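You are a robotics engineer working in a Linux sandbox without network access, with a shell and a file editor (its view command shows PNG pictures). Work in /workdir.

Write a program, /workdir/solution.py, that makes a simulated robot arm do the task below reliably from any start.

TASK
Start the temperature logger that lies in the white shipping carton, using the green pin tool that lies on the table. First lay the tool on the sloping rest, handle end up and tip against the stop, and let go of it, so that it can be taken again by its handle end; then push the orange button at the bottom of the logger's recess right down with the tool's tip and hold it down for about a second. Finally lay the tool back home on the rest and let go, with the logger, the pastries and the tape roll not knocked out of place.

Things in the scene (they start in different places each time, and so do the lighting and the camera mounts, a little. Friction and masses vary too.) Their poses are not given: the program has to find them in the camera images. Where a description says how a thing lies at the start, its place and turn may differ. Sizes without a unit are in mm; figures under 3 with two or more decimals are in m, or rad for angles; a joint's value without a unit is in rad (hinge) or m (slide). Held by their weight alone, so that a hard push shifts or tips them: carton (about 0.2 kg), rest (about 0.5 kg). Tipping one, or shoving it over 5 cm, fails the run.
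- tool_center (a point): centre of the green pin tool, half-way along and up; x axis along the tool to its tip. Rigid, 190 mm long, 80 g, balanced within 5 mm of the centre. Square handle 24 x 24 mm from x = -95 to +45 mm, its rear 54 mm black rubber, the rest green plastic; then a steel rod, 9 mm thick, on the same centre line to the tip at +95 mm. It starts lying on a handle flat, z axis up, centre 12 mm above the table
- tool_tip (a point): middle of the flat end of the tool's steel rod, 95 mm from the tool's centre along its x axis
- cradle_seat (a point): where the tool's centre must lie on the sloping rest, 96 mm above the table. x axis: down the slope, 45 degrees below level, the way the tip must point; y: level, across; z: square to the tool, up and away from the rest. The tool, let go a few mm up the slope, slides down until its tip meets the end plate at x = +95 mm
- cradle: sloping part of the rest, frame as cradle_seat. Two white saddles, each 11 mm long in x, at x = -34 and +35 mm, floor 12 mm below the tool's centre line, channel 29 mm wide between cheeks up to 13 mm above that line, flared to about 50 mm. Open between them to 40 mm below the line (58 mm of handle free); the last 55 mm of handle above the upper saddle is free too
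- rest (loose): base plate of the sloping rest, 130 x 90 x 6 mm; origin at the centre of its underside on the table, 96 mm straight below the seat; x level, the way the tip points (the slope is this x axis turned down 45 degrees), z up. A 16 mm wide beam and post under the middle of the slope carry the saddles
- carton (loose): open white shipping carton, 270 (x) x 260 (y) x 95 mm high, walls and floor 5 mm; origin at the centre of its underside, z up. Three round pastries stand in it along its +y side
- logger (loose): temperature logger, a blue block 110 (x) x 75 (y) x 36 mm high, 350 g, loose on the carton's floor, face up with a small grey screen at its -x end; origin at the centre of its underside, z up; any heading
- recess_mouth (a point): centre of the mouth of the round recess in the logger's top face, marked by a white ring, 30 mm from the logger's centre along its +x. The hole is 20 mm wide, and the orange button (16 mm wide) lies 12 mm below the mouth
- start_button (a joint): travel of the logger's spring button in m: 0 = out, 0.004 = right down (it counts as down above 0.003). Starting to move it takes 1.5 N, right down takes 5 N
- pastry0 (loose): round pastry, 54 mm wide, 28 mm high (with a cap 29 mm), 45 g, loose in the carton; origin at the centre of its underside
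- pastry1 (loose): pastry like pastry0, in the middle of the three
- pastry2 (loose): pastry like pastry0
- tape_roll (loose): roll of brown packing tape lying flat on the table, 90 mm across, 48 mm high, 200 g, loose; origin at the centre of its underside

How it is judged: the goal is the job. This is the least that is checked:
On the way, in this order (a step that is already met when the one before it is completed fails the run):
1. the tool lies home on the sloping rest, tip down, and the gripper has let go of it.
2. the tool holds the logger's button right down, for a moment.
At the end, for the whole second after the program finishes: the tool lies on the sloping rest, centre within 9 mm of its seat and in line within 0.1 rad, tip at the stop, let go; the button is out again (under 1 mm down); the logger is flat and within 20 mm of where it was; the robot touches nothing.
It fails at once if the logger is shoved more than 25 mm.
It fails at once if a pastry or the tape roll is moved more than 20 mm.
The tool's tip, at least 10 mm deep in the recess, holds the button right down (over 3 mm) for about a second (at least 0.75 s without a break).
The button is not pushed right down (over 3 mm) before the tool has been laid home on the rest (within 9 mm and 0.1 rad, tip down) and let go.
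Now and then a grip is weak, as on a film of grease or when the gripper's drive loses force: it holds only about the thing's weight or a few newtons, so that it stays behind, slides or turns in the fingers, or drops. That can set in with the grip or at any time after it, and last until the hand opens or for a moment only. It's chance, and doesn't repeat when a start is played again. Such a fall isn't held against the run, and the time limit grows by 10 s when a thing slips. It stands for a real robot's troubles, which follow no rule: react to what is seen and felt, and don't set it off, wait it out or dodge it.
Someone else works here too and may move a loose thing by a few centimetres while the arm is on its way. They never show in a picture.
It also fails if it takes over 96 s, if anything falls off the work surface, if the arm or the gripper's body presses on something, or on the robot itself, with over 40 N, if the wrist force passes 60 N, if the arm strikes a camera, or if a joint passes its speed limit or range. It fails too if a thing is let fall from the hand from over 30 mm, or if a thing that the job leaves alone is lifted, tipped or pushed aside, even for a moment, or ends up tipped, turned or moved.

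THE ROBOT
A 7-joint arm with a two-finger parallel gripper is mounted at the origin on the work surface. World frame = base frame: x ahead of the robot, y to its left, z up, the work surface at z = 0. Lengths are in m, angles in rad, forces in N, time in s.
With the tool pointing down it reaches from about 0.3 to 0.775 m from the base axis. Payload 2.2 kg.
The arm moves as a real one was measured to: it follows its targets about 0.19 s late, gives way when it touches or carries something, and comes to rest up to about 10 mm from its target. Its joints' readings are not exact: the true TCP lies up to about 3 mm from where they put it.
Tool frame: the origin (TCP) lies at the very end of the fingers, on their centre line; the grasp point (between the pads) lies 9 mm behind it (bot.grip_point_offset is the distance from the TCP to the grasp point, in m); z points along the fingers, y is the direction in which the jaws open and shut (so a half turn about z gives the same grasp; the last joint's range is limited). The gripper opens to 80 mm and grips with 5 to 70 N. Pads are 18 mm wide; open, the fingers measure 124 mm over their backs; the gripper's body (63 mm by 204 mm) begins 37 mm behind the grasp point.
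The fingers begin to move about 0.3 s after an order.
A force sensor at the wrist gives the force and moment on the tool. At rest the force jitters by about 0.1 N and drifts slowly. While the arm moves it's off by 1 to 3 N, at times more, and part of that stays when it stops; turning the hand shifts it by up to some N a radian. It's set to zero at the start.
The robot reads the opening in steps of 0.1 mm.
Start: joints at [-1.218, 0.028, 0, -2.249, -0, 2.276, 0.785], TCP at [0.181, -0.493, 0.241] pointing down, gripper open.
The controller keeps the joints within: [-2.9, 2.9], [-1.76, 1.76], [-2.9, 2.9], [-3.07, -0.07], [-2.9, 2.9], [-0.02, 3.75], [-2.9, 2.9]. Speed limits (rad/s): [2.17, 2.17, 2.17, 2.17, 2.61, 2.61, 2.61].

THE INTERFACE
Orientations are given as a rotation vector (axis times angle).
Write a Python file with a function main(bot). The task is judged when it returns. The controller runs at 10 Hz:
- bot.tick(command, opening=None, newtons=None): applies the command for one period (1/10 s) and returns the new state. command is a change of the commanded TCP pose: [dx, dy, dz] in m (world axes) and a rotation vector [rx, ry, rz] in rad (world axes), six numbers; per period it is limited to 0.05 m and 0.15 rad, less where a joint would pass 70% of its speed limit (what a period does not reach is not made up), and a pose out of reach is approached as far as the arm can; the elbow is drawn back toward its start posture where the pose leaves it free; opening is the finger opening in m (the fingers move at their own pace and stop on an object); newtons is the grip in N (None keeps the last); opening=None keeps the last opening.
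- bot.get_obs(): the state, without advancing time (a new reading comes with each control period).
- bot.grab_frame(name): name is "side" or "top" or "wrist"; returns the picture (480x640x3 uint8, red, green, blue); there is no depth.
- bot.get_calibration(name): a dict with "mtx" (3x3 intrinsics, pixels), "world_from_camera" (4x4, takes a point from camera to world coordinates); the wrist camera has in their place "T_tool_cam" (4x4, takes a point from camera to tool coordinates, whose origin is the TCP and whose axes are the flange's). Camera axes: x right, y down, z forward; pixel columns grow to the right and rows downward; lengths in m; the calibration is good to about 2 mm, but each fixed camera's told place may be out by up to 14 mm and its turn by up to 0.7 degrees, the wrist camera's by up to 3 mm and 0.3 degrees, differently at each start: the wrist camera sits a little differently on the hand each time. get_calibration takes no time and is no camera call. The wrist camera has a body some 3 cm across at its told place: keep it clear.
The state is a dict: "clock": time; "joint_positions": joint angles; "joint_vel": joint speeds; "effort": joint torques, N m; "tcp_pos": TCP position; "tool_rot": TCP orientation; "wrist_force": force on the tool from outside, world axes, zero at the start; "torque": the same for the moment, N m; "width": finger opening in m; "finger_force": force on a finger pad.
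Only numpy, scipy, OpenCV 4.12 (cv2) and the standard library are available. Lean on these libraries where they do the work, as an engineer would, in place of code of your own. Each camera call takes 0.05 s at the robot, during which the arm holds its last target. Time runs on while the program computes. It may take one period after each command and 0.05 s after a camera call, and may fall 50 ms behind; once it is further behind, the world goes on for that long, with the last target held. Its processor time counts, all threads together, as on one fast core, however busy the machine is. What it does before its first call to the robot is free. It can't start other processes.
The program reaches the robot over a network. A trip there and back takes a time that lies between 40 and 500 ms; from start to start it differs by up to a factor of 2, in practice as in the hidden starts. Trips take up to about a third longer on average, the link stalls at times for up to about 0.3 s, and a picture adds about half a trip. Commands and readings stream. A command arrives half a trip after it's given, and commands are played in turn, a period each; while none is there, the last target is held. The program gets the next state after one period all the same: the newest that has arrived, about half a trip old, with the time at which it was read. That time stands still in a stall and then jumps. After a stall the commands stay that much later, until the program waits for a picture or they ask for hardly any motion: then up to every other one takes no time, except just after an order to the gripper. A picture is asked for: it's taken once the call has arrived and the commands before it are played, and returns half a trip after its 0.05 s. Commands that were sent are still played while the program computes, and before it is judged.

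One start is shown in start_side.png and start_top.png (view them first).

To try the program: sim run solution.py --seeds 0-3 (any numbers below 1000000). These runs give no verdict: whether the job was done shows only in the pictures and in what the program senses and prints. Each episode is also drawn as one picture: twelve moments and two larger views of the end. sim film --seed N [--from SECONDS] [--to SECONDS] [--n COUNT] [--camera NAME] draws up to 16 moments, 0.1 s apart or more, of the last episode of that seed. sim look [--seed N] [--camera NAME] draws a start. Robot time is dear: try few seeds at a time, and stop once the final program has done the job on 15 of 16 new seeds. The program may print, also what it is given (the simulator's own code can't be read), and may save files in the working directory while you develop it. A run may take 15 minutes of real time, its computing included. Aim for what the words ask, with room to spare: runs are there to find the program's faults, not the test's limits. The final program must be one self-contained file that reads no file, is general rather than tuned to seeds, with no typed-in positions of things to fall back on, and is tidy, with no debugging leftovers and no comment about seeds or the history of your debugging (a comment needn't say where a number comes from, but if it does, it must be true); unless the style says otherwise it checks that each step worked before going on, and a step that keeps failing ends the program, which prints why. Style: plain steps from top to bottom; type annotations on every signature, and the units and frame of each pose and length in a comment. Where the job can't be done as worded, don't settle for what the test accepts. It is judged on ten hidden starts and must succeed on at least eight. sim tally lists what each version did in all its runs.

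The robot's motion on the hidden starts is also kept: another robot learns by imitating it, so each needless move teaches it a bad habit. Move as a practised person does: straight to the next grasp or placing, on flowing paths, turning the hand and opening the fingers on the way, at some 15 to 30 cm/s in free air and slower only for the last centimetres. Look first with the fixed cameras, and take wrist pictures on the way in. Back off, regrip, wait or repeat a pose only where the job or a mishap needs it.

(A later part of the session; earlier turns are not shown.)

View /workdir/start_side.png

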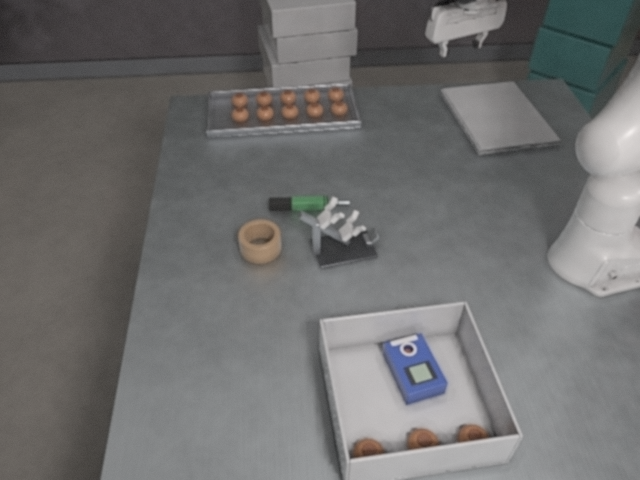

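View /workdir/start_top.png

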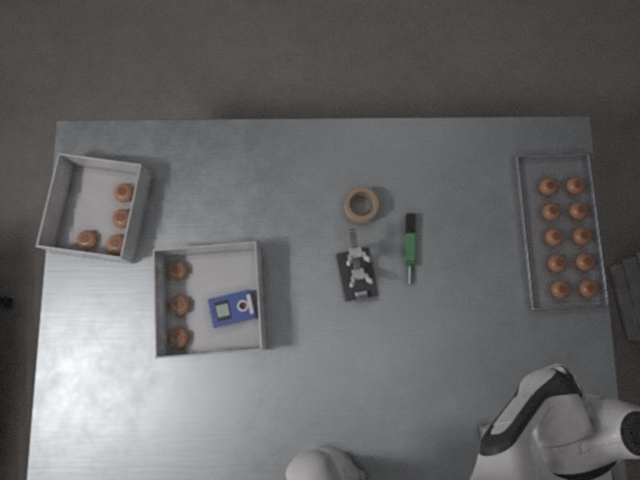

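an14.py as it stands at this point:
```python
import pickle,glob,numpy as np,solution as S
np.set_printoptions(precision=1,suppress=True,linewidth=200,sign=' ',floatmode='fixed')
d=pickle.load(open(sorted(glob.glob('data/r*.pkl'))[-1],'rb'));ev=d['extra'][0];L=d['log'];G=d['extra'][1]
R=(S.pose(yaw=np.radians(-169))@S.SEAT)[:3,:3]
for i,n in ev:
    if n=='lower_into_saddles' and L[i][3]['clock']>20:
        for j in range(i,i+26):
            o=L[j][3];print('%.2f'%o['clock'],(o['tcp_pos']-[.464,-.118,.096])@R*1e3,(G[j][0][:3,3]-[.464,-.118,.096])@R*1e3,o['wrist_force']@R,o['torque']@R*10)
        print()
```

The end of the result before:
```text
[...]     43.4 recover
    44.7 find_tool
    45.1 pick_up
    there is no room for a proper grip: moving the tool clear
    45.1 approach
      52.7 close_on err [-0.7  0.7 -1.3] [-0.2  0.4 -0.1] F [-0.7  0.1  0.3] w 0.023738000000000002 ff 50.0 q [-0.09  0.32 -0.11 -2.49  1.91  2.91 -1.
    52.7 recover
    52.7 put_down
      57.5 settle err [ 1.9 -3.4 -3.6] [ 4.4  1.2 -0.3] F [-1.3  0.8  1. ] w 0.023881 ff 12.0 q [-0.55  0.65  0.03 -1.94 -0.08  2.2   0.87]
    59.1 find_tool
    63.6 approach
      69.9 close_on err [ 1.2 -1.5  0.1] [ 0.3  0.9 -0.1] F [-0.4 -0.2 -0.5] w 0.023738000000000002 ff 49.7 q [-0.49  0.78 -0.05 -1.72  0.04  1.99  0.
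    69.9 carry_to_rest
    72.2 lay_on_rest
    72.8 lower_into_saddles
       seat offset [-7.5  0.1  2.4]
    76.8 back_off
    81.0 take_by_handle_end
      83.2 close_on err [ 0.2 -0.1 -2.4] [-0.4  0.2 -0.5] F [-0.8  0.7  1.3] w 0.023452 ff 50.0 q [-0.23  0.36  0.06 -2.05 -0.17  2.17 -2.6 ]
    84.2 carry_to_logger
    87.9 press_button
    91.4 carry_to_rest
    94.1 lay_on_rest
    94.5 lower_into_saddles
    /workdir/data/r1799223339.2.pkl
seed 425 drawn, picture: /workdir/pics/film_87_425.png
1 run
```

```bash
cd /workdir && sed -n 1,45p o.txt | cut -c1-140 | grep -v -E 'sup 0\.[0-3]'; cat > an14.py <<'E'
import pickle,glob,numpy as np,solution as S
np.set_printoptions(precision=1,suppress=True,linewidth=200,sign=' ',floatmode='fixed')
d=pickle.load(open(sorted(glob.glob('data/r*.pkl'))[-1],'rb'));ev=d['extra'][0];L=d['log'];G=d['extra'][1]
R=(S.pose(yaw=np.radians(-169))@S.SEAT)[:3,:3]
for j in range(len(L)):
    o=L[j][3]
    if 9.4<o['clock']<21.2:print('%.2f'%o['clock'],(o['tcp_pos']-[.46,-.112,.096])@R*1e3,(G[j][0][:3,3]-[.46,-.112,.096])@R*1e3,'trim',G[j][1][:3]@R*1e3,o['wrist_force']@R,'%.2f'%(o['torque']@R[:,1]),o['joint_positions'].round(2).tolist())
F=[(np.linalg.norm(l[3]['wrist_force']),l[3]['clock']) for l in L];print(sorted(F)[-12:])
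E
python an14.py
```

```text
seed 425: stopped at 96.01 s: out of time (96.01 s, 5.01 s of it while the program computed)
  peaks (forces smoothed over 0.04 s; joint_speed as a share of its limit): {'wrist_N': 22.96, 'joint_speed': 0.7}
  printed:
    0.0 pick_up
    0.0 approach
       fit tool pos [ 441.2 -280.6    8.5] ypr [72.1  0.1  0.1] d [ 0.6 -0.3 -3.5] [0.1 0.1 0.1] sup 0.82
      6.2 close_on err [-0.9 -0.5 -0.8] [0.1 0.3 0.6] F [ 0.3 -0.   0.3] w 0.023738000000000002 ff 49.7 q [-1.    0.67  0.3  -2.06  0.59  2.
    6.2 carry_to_rest
    9.0 lay_on_rest
       fit tool pos [429.4 -95.8 171.8] ypr [-169.8   45.     0.8] d [0.2 0.7 4.8] [0.6 1.3 0.2] sup 0.83
       held [14.2 -0.9 -5.6] 50.7 tip [66.1 -1.8 46.8]
       fit rest pos [ 458.  -111.8    0.9] ypr [-169.3   -0.5    0.3] d [-1.4 -2.   0.9] [ 0.7 -0.5  0.3] sup 0.62
    INJECT y error
    9.5 lower_into_saddles
       seat offset [-10.4   2.    4.6]
    the tool caught on the rest
       fit tool pos [ 440.7 -119.1  168.8] ypr [-168.3   44.7    1.9] d [-0.   0.1  0.4] [ 0.  -0.   0.1] sup 0.7
       held [14.2 -1.  -6. ] 50.8 tip [66.4 -1.9 46.5]
       fit rest pos [ 478.1 -114.1   -2.9] ypr [-164.2   -0.2    0.1] d [-3.7 -0.2 -2.9] [ 1.1 -0.2  0.1] sup 0.93
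    14.1 lower_into_saddles
       seat offset [-21.7   5.7  -0.9]
    the tool caught on the rest
       fit tool pos [ 447.8 -112.6  145.8] ypr [-166.8   44.1   -3.6] d [ 0.2 -0.2 -0.9] [-0.2 -0.3  0.1] sup 0.85
       held [13.9 -0.8 -5.1] 51.1 tip [66.3 -1.4 46.9]
       fit rest pos [ 465.1 -111.1   -2.4] ypr [-172.7   -0.2    0.3] d [-3.1 -2.4 -2.4] [-0.5 -0.2  0.3] sup 0.92
    INJECT y error
    18.1 lower_into_saddles
       seat offset [-19.   -1.6  16.3]
    the tool caught on the rest
      !! 21.1 lay_on_rest: the tool does not go into the rest
    mishap at 21.1 s: the tool does not go into the rest
    21.1 recover
    21.1 put_down
      25.4 settle err [ 3.2 -1.7 -3.8] [ 1.  -1.1 -1.2] F [-0.2 -0.5  1.1] w 0.023881 ff 12.0 q [-0.29  0.74 -0.26 -1.8   0.17  2.07 -2.47]
      26.1 open err [-1.   1.7  0.8] [ 0.5 -0.8 -0.6] F [ 0.2 -0.1  0.1] w 0.038038 ff 0.0 q [-0.36  0.75 -0.19 -1.78  0.13  2.07 -2.44]
    27.1 find_tool
       fit tool pos [ 484.  -291.6   10.5] ypr [150.2   0.1  -0. ] d [ 0.   0.8 -1.5] [ 0.5  0.1 -0. ] sup 0.76
    27.6 pick_up
    27.6 approach
       fit tool pos [ 484.3 -290.2   11.4] ypr [149.8   0.2   0.1] d [-0.4  0.3 -0.6] [0.1 0.2 0.1] sup 0.85
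9.82 [-21.3 -22.0  67.1] [-26.6 -20.7  63.7] trim [ 2.9 -0.0  7.2] [ 0.7 -0.1 -1.1] -0.20 [-0.42, -0.08, 0.2, -2.68, 0.13, 2.69, -2.86]
9.92 [-21.4 -21.8  67.1] [-24.4 -18.6  61.1] trim [ 1.5  0.2  6.6] [ 0.6 -0.3 -1.1] -0.21 [-0.41, -0.08, 0.19, -2.68, 0.13, 2.69, -2.86]
10.03 [-22.1 -20.6  67.3] [-20.0 -14.5  56.0] trim [ 0.1  0.3  6.0] [ 0.2  0.4 -1.0] -0.20 [-0.38, -0.08, 0.16, -2.68, 0.13, 2.7, -2.87]
10.12 [-22.6 -19.2  67.4] [-14.3  -9.1  49.1] trim [-0.9  0.3  5.2] [-0.1 -0.1 -0.7] -0.23 [-0.35, -0.08, 0.12, -2.68, 0.13, 2.7, -2.87]
10.22 [-21.8 -17.1  66.3] [-8.7 -3.9 41.7] trim [-1.8 -0.0  4.2] [-0.2 -0.4 -1.1] -0.21 [-0.29, -0.07, 0.05, -2.68, 0.13, 2.71, -2.87]
10.32 [-18.8 -15.0  64.0] [-4.6 -0.3 34.8] trim [-2.6 -0.6  3.1] [ 0.4 -0.6 -0.5] -0.24 [-0.19, -0.06, -0.05, -2.68, 0.13, 2.72, -2.87]
10.43 [-14.6 -14.6  59.5] [-2.4  1.5 28.6] trim [-3.4 -1.1  2.1] [ 0.7  0.7  0.5] -0.27 [-0.13, -0.04, -0.11, -2.68, 0.13, 2.74, -2.87]
10.53 [-11.4 -15.5  53.1] [-1.6  2.0 23.5] trim [-4.3 -1.1  1.4] [ 0.6 -0.7  0.7] -0.23 [-0.16, -0.02, -0.08, -2.67, 0.13, 2.75, -2.87]
10.62 [ -9.2 -14.8  46.5] [-1.3  2.0 19.6] trim [-5.2 -0.5  1.2] [ 0.2 -0.0 -0.3] -0.23 [-0.19, 0.01, -0.04, -2.66, 0.12, 2.76, -2.87]
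10.72 [ -7.9 -12.9  40.2] [-1.1  2.0 16.4] trim [-6.0  0.7  1.4] [ 0.4 -0.4  0.5] -0.20 [-0.21, 0.03, -0.02, -2.64, 0.12, 2.77, -2.87]
10.82 [ -7.7 -11.3  35.0] [-0.9  2.1 13.6] trim [-6.2  2.7  1.7] [ 0.3  0.0 -0.0] -0.19 [-0.22, 0.05, -0.02, -2.63, 0.12, 2.78, -2.87]
10.93 [ -8.1 -10.0  30.1] [-0.6  2.1 10.8] trim [-5.4  5.4  1.6] [ 0.3  0.4 -0.1] -0.19 [-0.22, 0.07, -0.01, -2.61, 0.11, 2.78, -2.87]
11.03 [-8.6 -8.7 26.7] [-0.6  2.1 10.8] trim [-4.1  8.1  1.3] [ 0.3  0.1 -0.3] -0.19 [-0.24, 0.09, 0.01, -2.6, 0.11, 2.78, -2.87]
11.12 [-8.6 -6.7 24.0] [-0.6  2.1 10.8] trim [-2.4 10.7  0.5] [ 0.5  0.0 -0.6] -0.17 [-0.27, 0.1, 0.03, -2.59, 0.1, 2.78, -2.87]
11.22 [-7.6 -3.8 22.3] [-0.6  2.1 10.8] trim [-0.7 12.8 -0.6] [-0.1 -0.4  0.1] -0.17 [-0.3, 0.11, 0.06, -2.59, 0.09, 2.78, -2.87]
11.31 [-6.2 -1.1 21.5] [-0.6  2.1 10.8] trim [ 0.9 14.3 -2.0] [-0.2 -0.9 -0.9] -0.18 [-0.33, 0.11, 0.08, -2.58, 0.09, 2.78, -2.87]
11.43 [-4.1  2.4 20.6] [-0.6  2.1 10.8] trim [ 2.2 15.0 -3.9] [ 0.4 -0.0 -0.3] -0.18 [-0.36, 0.12, 0.1, -2.58, 0.08, 2.78, -2.87]
11.53 [-2.4  4.7 19.6] [-0.6  2.1 10.8] trim [ 3.0 15.0 -6.3] [ 0.4 -0.2 -0.1] -0.18 [-0.38, 0.13, 0.12, -2.58, 0.07, 2.78, -2.87]
11.62 [-1.0  6.0 18.2] [-0.6  2.1 10.8] trim [ 3.4 14.3 -8.4] [ 0.4 -0.4  0.0] -0.17 [-0.39, 0.14, 0.12, -2.57, 0.07, 2.79, -2.87]
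11.72 [  0.1   6.1  16.2] [-0.6  2.1 10.8] trim [  3.5  13.4 -10.1] [ 0.9 -1.0  0.4] -0.24 [-0.39, 0.14, 0.13, -2.57, 0.07, 2.79, -2.87]
11.82 [  0.7   5.1  14.1] [-0.6  2.1 10.8] trim [  3.3  12.4 -11.4] [ 0.5 -0.3  0.1] -0.23 [-0.39, 0.15, 0.13, -2.57, 0.07, 2.79, -2.87]
11.93 [  1.1   4.0  12.3] [-0.6  2.1 10.8] trim [  3.0  11.7 -12.2] [ 0.6 -1.0  0.2] -0.24 [-0.39, 0.16, 0.13, -2.57, 0.07, 2.8, -2.87]
12.03 [  1.2   3.3  10.7] [-0.6  2.1 10.8] trim [  2.6  11.3 -12.5] [ 0.6 -1.0 -0.4] -0.24 [-0.39, 0.16, 0.13, -2.57, 0.07, 2.8, -2.87]
12.12 [ 1.2  2.8  9.6] [-0.2  2.1  8.0] trim [  2.1  11.0 -12.5] [ 0.7 -0.3  0.4] -0.24 [-0.39, 0.16, 0.14, -2.56, 0.07, 2.8, -2.87]
12.22 [ 1.0  2.7  8.9] [ 0.8  2.1  5.1] trim [  1.7  10.8 -12.2] [ 0.7 -0.8  0.1] -0.29 [-0.39, 0.17, 0.14, -2.56, 0.07, 2.8, -2.87]
12.32 [ 0.5  3.1  8.1] [ 2.4  2.1  2.0] trim [  1.3  10.7 -11.8] [ 0.4 -0.5  1.0] -0.27 [-0.39, 0.17, 0.14, -2.56, 0.07, 2.81, -2.87]
12.42 [ 0.0  3.6  6.8] [ 4.3  2.2 -0.9] trim [  1.1  10.4 -11.8] [ 0.2 -0.3  1.5] -0.27 [-0.39, 0.17, 0.14, -2.56, 0.07, 2.81, -2.87]
12.53 [ 0.3  4.1  4.9] [ 5.8  2.2 -3.0] trim [  1.2  10.1 -11.8] [ 0.2  0.2  1.2] -0.27 [-0.39, 0.18, 0.14, -2.55, 0.06, 2.82, -2.87]
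12.62 [ 1.5  4.3  2.5] [ 6.6  2.2 -4.1] trim [  1.4   9.6 -11.7] [ 0.6 -0.7  2.0] -0.26 [-0.39, 0.19, 0.14, -2.55, 0.06, 2.82, -2.87]
12.72 [ 3.4  4.3  0.1] [ 1.5  4.3  2.5] trim [  1.6   9.2 -11.6] [-0.0  0.2  1.5] -0.27 [-0.39, 0.2, 0.14, -2.55, 0.06, 2.83, -2.87]
12.82 [ 5.0  4.1 -1.8] [ 1.3  4.0  3.7] trim [  1.6   9.2 -11.6] [ 1.0 -0.1  0.8] -0.24 [-0.39, 0.21, 0.14, -2.55, 0.06, 2.83, -2.87]
12.93 [ 4.5  4.2 -2.2] [ 0.9  3.2  7.6] trim [  0.8   9.2 -10.5] [ 1.1 -0.1  0.5] -0.28 [-0.4, 0.21, 0.14, -2.55, 0.06, 2.83, -2.87]
13.03 [ 3.8  4.3 -2.3] [-0.1  1.7 15.2] trim [ 0.0  9.2 -9.4] [ 0.7 -0.1 -0.0] -0.28 [-0.4, 0.21, 0.14, -2.54, 0.06, 2.83, -2.87]
13.12 [ 2.9  4.5 -2.1] [-2.0 -0.2 25.4] trim [-0.5  9.2 -8.2] [ 0.9  0.4 -0.5] -0.20 [-0.4, 0.2, 0.14, -2.54, 0.06, 2.83, -2.87]
13.22 [-0.2  5.2 -0.5] [-5.2 -1.7 36.4] trim [-0.9  9.2 -7.1] [ 0.9  0.8 -0.8] -0.17 [-0.41, 0.2, 0.15, -2.55, 0.06, 2.83, -2.87]
13.32 [-3.7  5.5  4.6] [-9.9 -2.5 46.9] trim [-0.5  9.0 -6.4] [ 1.6 -0.1 -0.5] -0.14 [-0.42, 0.18, 0.16, -2.55, 0.06, 2.83, -2.87]
13.43 [-7.2  5.1 13.5] [-15.1  -2.7  56.2] trim [ 0.6  8.6 -6.4] [ 1.5 -1.8 -0.3] -0.18 [-0.44, 0.14, 0.18, -2.57, 0.06, 2.81, -2.87]
13.53 [-11.8   4.6  24.8] [-19.1  -2.8  62.9] trim [ 1.6  8.2 -6.2] [ 1.3  0.9 -1.1] -0.20 [-0.46, 0.1, 0.2, -2.58, 0.06, 2.77, -2.87]
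13.62 [-16.9   4.1  36.3] [-21.2  -2.8  66.3] trim [ 2.7  7.6 -6.0] [-0.0  0.7 -1.5] -0.20 [-0.47, 0.06, 0.21, -2.59, 0.07, 2.74, -2.87]
13.72 [-21.2   3.6  46.3] [-21.8  -2.8  67.3] trim [ 3.9  6.9 -5.5] [-0.4 -0.4 -0.1] -0.18 [-0.47, 0.02, 0.21, -2.6, 0.07, 2.72, -2.87]
13.82 [-23.5   3.6  54.0] [-21.8  -2.8  67.3] trim [ 5.3  5.9 -4.8] [ 0.0 -0.5 -0.1] -0.19 [-0.46, -0.0, 0.19, -2.61, 0.08, 2.7, -2.87]
13.93 [-23.6   3.1  58.5] [-21.8  -2.8  67.3] trim [ 6.8  4.7 -4.0] [ 0.3 -0.6 -0.1] -0.20 [-0.43, -0.02, 0.16, -2.62, 0.08, 2.69, -2.87]
14.28 [-18.4  -0.7  61.2] [-21.6  -2.6  66.2] trim [ 8.0  3.3 -3.3] [ 0.5 -0.1 -0.8] -0.20 [-0.34, -0.03, 0.07, -2.64, 0.08, 2.69, -2.87]
14.37 [-18.3  -0.9  61.1] [-20.9  -1.9  62.5] trim [ 7.2  2.8 -1.8] [ 0.1 -0.3 -0.8] -0.17 [-0.33, -0.03, 0.07, -2.64, 0.08, 2.69, -2.87]
14.47 [-17.7  -0.3  61.4] [-19.5  -0.6  55.2] trim [ 6.3  2.4 -0.3] [ 0.3 -0.4 -0.3] -0.18 [-0.3, -0.03, 0.03, -2.64, 0.08, 2.69, -2.87]
14.47 [-17.7  -0.3  61.4] [-17.6   1.2  45.2] trim [ 5.4  1.9  0.8] [ 0.3 -0.4 -0.3] -0.18 [-0.3, -0.03, 0.03, -2.64, 0.08, 2.69, -2.87]
14.68 [-16.8   0.5  61.7] [-15.5   3.1  34.5] trim [ 5.4  1.9  0.8] [ 1.0  0.8 -0.3] -0.21 [-0.06, -0.03, -0.21, -2.64, 0.08, 2.69, -2.87]
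14.78 [-17.1  -1.3  60.9] [-13.8   4.5  24.8] trim [ 4.5  1.4  0.8] [ 0.6 -0.2 -0.7] -0.16 [0.04, -0.03, -0.31, -2.64, 0.08, 2.69, -2.87]
14.88 [-16.8  -2.3  60.4] [-12.7   5.2  16.8] trim [ 3.7  1.3  0.8] [ 0.9 -0.2 -0.4] -0.18 [0.16, -0.03, -0.43, -2.64, 0.08, 2.69, -2.87]
14.95 [-16.3  -2.9  59.9] [-12.0   5.4  10.6] trim [ 3.1  1.4  0.8] [-0.4  0.4 -0.6] -0.19 [0.26, -0.03, -0.53, -2.64, 0.08, 2.69, -2.87]
14.95 [-16.3  -2.9  59.9] [-11.6   5.2   6.0] trim [ 2.7  1.7  0.1] [-0.4  0.4 -0.6] -0.19 [0.26, -0.03, -0.53, -2.64, 0.08, 2.69, -2.87]
15.18 [-14.6  -5.6  57.7] [-11.3   5.0   2.5] trim [ 2.7  1.7  0.1] [ 0.3  0.8 -0.5] -0.20 [0.61, -0.03, -0.88, -2.64, 0.08, 2.69, -2.87]
15.28 [-14.6  -7.3  56.4] [-11.1   4.9  -0.4] trim [ 2.5  3.3 -4.4] [ 0.2  0.6 -0.7] -0.18 [0.74, -0.03, -1.01, -2.64, 0.08, 2.69, -2.87]
15.38 [-14.7  -8.0  55.3] [-10.9   4.7  -3.1] trim [  2.7   5.9 -11.7] [ 0.4  0.1 -1.0] -0.17 [0.87, -0.03, -1.13, -2.63, 0.07, 2.69, -2.87]
15.47 [-14.6  -7.6  54.5] [-10.9   4.7  -3.1] trim [  3.1   8.9 -21.0] [ 0.9 -0.5 -0.3] -0.19 [1.0, -0.03, -1.26, -2.63, 0.07, 2.69, -2.87]
15.58 [-15.7  -5.1  53.7] [-10.9   4.7  -3.1] trim [  3.8  11.8 -31.5] [ 0.7 -0.5 -0.1] -0.20 [1.16, -0.03, -1.42, -2.63, 0.05, 2.69, -2.87]
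15.68 [-18.3  -2.2  52.6] [-10.9   4.7  -3.1] trim [  4.8  14.2 -42.9] [ 1.2  0.2 -0.1] -0.20 [1.3, -0.04, -1.58, -2.62, 0.01, 2.69, -2.87]
15.78 [-21.6   1.1  50.5] [-10.9   4.7  -3.1] trim [  6.4  15.9 -54.9] [ 0.2  0.4 -0.5] -0.20 [1.43, -0.06, -1.71, -2.61, -0.05, 2.7, -2.83]
15.88 [-25.0   4.7  45.5] [-10.9   4.7  -3.1] trim [  9.0  16.8 -67.1] [ 0.0  0.5 -0.0] -0.17 [1.57, -0.09, -1.86, -2.59, -0.17, 2.71, -2.77]
15.97 [-25.8   6.6  38.5] [-10.9   4.7  -3.1] trim [ 12.3  16.9 -78.7] [ 0.4 -0.0  0.5] -0.16 [1.66, -0.14, -1.97, -2.57, -0.27, 2.71, -2.7]
16.08 [-23.9   7.7  27.9] [-10.9   4.7  -3.1] trim [ 15.9  16.7 -88.7] [ 0.7 -0.5 -0.3] -0.15 [1.75, -0.2, -2.06, -2.55, -0.38, 2.71, -2.64]
16.18 [-20.4   8.1  16.7] [-10.9   4.7  -3.1] trim [ 19.0  16.1 -96.2] [ 0.0 -0.2 -1.7] -0.18 [1.81, -0.26, -2.13, -2.52, -0.47, 2.72, -2.59]
16.28 [-16.2   7.7   5.0] [-10.9   4.7  -3.1] trim [  21.3   15.5 -100.9] [ 0.7 -0.1  0.6] -0.17 [1.85, -0.32, -2.19, -2.49, -0.53, 2.72, -2.54]
16.38 [-12.4   6.7  -6.5] [-10.9   4.7  -3.1] trim [  22.6   14.9 -102.9] [-1.6  0.7 -0.4] 0.13 [1.89, -0.37, -2.22, -2.47, -0.59, 2.72, -2.51]
16.48 [-12.8   6.5 -16.5] [-10.9   4.7  -3.1] trim [  22.9   14.5 -102.0] [-8.6 -0.3 11.0] 0.14 [1.91, -0.42, -2.25, -2.44, -0.63, 2.72, -2.48]
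16.58 [-18.6   9.0 -22.2] [-12.8   6.5 -16.5] trim [ 23.3  14.1 -98.9] [-9.6  0.0 12.5] -0.40 [1.91, -0.44, -2.25, -2.42, -0.65, 2.72, -2.46]
16.68 [-21.5  10.2 -25.2] [-12.8   6.5 -15.5] trim [ 23.3  14.1 -98.9] [-11.4  -1.2  15.4] -0.54 [1.91, -0.45, -2.25, -2.41, -0.67, 2.72, -2.44]
16.77 [-22.7  10.9 -26.4] [-12.8   6.4 -12.0] trim [ 25.4  13.2 -96.9] [-11.2  -1.2  16.4] -0.75 [1.91, -0.46, -2.25, -2.4, -0.68, 2.72, -2.43]
16.88 [-24.8  11.8 -28.6] [-12.7   6.3  -5.1] trim [ 27.7  12.1 -94.6] [-12.0  -1.7  18.1] -0.86 [1.91, -0.47, -2.25, -2.4, -0.7, 2.72, -2.42]
16.98 [-26.9  12.9 -30.8] [-13.0   6.2   4.3] trim [ 30.6  10.9 -91.8] [-13.6  -1.3  18.9] -0.87 [1.91, -0.48, -2.25, -2.39, -0.72, 2.72, -2.41]
17.08 [-27.4  13.0 -31.2] [-14.2   6.1  14.4] trim [ 33.9   9.3 -88.5] [-11.4   0.1  13.1] -0.28 [1.91, -0.48, -2.25, -2.38, -0.72, 2.72, -2.41]
17.18 [-26.8  12.5 -30.2] [-16.9   6.1  24.0] trim [ 37.4   7.8 -85.1] [-9.5  1.4  5.6] 0.53 [1.9, -0.49, -2.23, -2.39, -0.73, 2.72, -2.41]
17.28 [-23.0  10.3 -26.3] [-21.2   6.2  33.3] trim [ 40.5   6.4 -81.8] [-6.2  0.0  2.0] 0.42 [1.86, -0.49, -2.21, -2.4, -0.73, 2.7, -2.41]
17.37 [-17.2   7.2 -20.5] [-25.8   6.4  41.5] trim [ 42.3   5.7 -79.3] [-3.0 -0.3  0.2] 0.28 [1.82, -0.49, -2.17, -2.42, -0.73, 2.69, -2.41]
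17.48 [-8.1  1.8 -9.9] [-29.3   6.5  47.4] trim [ 43.0   5.5 -76.8] [ 1.5  0.2 -1.8] -0.12 [1.75, -0.49, -2.11, -2.45, -0.72, 2.67, -2.42]
17.58 [-3.3 -2.1  0.9] [-31.2   6.6  50.4] trim [ 42.3   6.1 -74.6] [-0.2 -0.4  0.1] -0.24 [1.67, -0.48, -2.04, -2.48, -0.69, 2.65, -2.43]
17.68 [-3.5 -3.6 11.5] [-31.7   6.6  51.3] trim [ 40.5   7.3 -72.4] [ 1.6  0.5 -0.9] -0.23 [1.6, -0.47, -1.97, -2.51, -0.66, 2.64, -2.45]
17.78 [-6.8 -3.9 22.9] [-31.7   6.6  51.3] trim [ 38.0   8.9 -70.1] [ 1.1 -0.7 -1.1] -0.19 [1.52, -0.45, -1.9, -2.53, -0.63, 2.62, -2.48]
17.88 [-9.5 -3.6 30.5] [-31.7   6.6  51.3] trim [ 34.7  10.9 -67.7] [ 1.1 -0.0 -0.3] -0.18 [1.47, -0.43, -1.84, -2.54, -0.6, 2.61, -2.5]
18.35 [-16.2   0.1  45.5] [-30.8   6.4  50.6] trim [ 30.8  13.1 -65.0] [ 0.4 -0.2 -0.9] -0.15 [1.37, -0.34, -1.72, -2.57, -0.55, 2.61, -2.52]
18.45 [-16.0   0.4  46.1] [-27.9   5.9  48.3] trim [ 27.1  14.6 -63.5] [ 0.6 -0.7 -0.9] -0.16 [1.37, -0.33, -1.72, -2.57, -0.55, 2.61, -2.52]
18.53 [-16.9   0.9  47.0] [-22.2   4.8  43.6] trim [ 23.4  16.1 -62.2] [ 0.7 -0.7 -0.8] -0.14 [1.36, -0.33, -1.71, -2.57, -0.54, 2.61, -2.52]
18.64 [-17.1   2.2  47.9] [-15.1   3.4  37.5] trim [ 20.1  17.4 -61.3] [ 0.3  0.6 -0.5] -0.15 [1.36, -0.31, -1.71, -2.57, -0.53, 2.61, -2.52]
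18.75 [-15.7   4.1  47.5] [-8.9  2.4 30.9] trim [ 17.5  18.3 -61.1] [ 0.2 -0.4 -0.1] -0.13 [1.37, -0.3, -1.72, -2.57, -0.51, 2.62, -2.52]
18.75 [-15.7   4.1  47.5] [-5.3  1.9 24.9] trim [ 16.0  18.5 -61.9] [ 0.2 -0.4 -0.1] -0.13 [1.37, -0.3, -1.72, -2.57, -0.51, 2.62, -2.52]
18.95 [-8.1  5.2 39.6] [-3.8  1.9 19.6] trim [ 16.0  18.5 -61.9] [ 0.3  0.5 -0.7] -0.18 [1.48, -0.28, -1.84, -2.58, -0.51, 2.67, -2.47]
19.05 [-6.2  3.2 36.6] [-3.4  2.0 15.3] trim [ 15.1  18.2 -62.6] [ 0.9  0.2 -0.7] -0.17 [1.52, -0.28, -1.87, -2.58, -0.51, 2.68, -2.46]
19.14 [-5.3  2.5 34.3] [-3.2  2.2 12.0] trim [ 14.1  18.2 -63.3] [ 0.5  0.0 -0.6] -0.14 [1.54, -0.28, -1.9, -2.58, -0.51, 2.69, -2.44]
19.25 [-2.2  3.1 30.8] [-3.0  2.3  9.2] trim [ 13.0  18.3 -64.0] [ 0.4  0.4 -0.7] -0.18 [1.59, -0.28, -1.95, -2.58, -0.54, 2.7, -2.4]
19.35 [  0.1   3.5  27.9] [-2.8  2.4  6.6] trim [ 11.6  18.1 -64.5] [ 0.9 -0.8  0.1] -0.20 [1.64, -0.28, -2.0, -2.57, -0.57, 2.71, -2.36]
19.45 [-0.0  3.4 24.6] [-2.8  2.4  6.6] trim [ 10.3  17.8 -65.1] [ 1.4 -0.1  0.2] -0.18 [1.67, -0.29, -2.03, -2.57, -0.6, 2.72, -2.33]
19.55 [-1.4  3.3 21.1] [-2.8  2.4  6.6] trim [  9.4  17.5 -66.2] [-0.7 -0.2 -0.7] -0.17 [1.69, -0.3, -2.05, -2.56, -0.63, 2.72, -2.3]
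19.65 [-2.9  3.5 17.8] [-2.8  2.4  6.6] trim [  9.0  17.3 -67.6] [ 0.2  0.3 -0.5] -0.18 [1.71, -0.32, -2.07, -2.55, -0.66, 2.72, -2.27]
19.75 [-4.3  3.3 15.1] [-2.8  2.4  6.6] trim [  8.9  17.1 -68.9] [ 1.1 -0.1 -0.4] -0.15 [1.72, -0.33, -2.07, -2.54, -0.68, 2.72, -2.26]
19.85 [-5.5  2.8 12.9] [-2.6  2.6  3.9] trim [  9.3  16.9 -70.3] [ 0.4  0.6 -0.8] -0.19 [1.72, -0.35, -2.07, -2.53, -0.69, 2.72, -2.25]
19.95 [-6.6  2.0 11.0] [-2.1  2.7  1.2] trim [  9.9  16.9 -71.8] [ 0.8  0.1 -0.6] -0.19 [1.72, -0.36, -2.07, -2.53, -0.7, 2.72, -2.24]
20.05 [-7.4  1.2  9.1] [-1.1  2.8 -1.6] trim [ 10.8  17.1 -72.9] [ 0.8  0.3 -0.3] -0.20 [1.72, -0.37, -2.07, -2.52, -0.71, 2.72, -2.24]
20.15 [-7.8  0.9  7.3] [ 0.5  2.8 -4.5] trim [ 11.9  17.4 -73.5] [-0.2 -0.7  0.4] -0.30 [1.72, -0.38, -2.07, -2.52, -0.72, 2.72, -2.23]
20.24 [-7.4  1.1  5.4] [-7.8  0.9  7.3] trim [ 13.1  17.8 -73.7] [ 0.1 -0.8  1.2] -0.29 [1.72, -0.4, -2.08, -2.51, -0.73, 2.72, -2.22]
20.35 [-6.3  2.6  2.7] [-7.6  0.7  8.4] trim [ 13.1  17.8 -73.7] [ 0.2 -0.3  1.9] -0.32 [1.72, -0.41, -2.09, -2.5, -0.75, 2.72, -2.21]
20.45 [-4.5  3.8 -0.5] [-7.2 -0.0 12.3] trim [ 12.7  17.4 -72.7] [ 0.1 -0.1  1.2] -0.32 [1.73, -0.43, -2.1, -2.5, -0.77, 2.72, -2.2]
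20.54 [-4.1  3.0 -2.3] [-7.0 -1.2 19.8] trim [ 12.0  16.6 -70.8] [ 1.0  0.4 -0.6] -0.31 [1.73, -0.45, -2.1, -2.49, -0.78, 2.72, -2.2]
20.64 [-6.7  2.2 -1.9] [-8.5 -2.4 29.7] trim [ 11.0  16.0 -68.6] [ 0.5 -0.4 -0.5] -0.24 [1.71, -0.45, -2.09, -2.49, -0.78, 2.72, -2.2]
20.75 [-10.6   1.9  -0.5] [-12.2  -3.2  40.4] trim [ 10.8  15.6 -66.4] [ 0.0  0.8 -0.5] -0.22 [1.7, -0.45, -2.07, -2.49, -0.78, 2.72, -2.2]
20.85 [-13.3   0.4   2.7] [-17.0  -3.6  49.8] trim [ 11.4  15.3 -64.7] [ 1.1  0.3 -0.8] -0.22 [1.66, -0.45, -2.04, -2.5, -0.78, 2.71, -2.2]
20.95 [-16.3  -2.7   9.1] [-21.1  -3.8  56.5] trim [ 12.6  15.2 -63.5] [ 1.0  0.1 -1.5] -0.25 [1.61, -0.45, -1.98, -2.51, -0.76, 2.7, -2.2]
21.05 [-21.1  -5.1  19.4] [-23.2  -3.9  60.0] trim [ 14.1  15.6 -63.1] [ 1.8 -0.6 -1.3] -0.27 [1.53, -0.43, -1.89, -2.53, -0.73, 2.68, -2.23]
21.15 [-27.0  -5.8  32.0] [-23.8  -3.9  61.0] trim [ 15.9  16.0 -62.4] [-0.4  0.3  0.2] -0.26 [1.42, -0.41, -1.78, -2.55, -0.69, 2.66, -2.26]
[(np.float64(8.124172748689523), 91.4), (np.float64(8.1506317269273), 91.0), (np.float64(8.242873298077743), 91.3083), (np.float64(8.276343152406477), 91.1083), (np.float64(11.138645137382237), 17.1833), (np.float64(14.019367081008356), 16.4833), (np.float64(15.760653981823909), 16.5833), (np.float64(17.370669031125075), 17.0833), (np.float64(19.214851898726547), 16.6833), (np.float64(19.904573416417396), 16.775), (np.float64(21.764112349183964), 16.8833), (np.float64(23.33310645796552), 16.9833)]
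```

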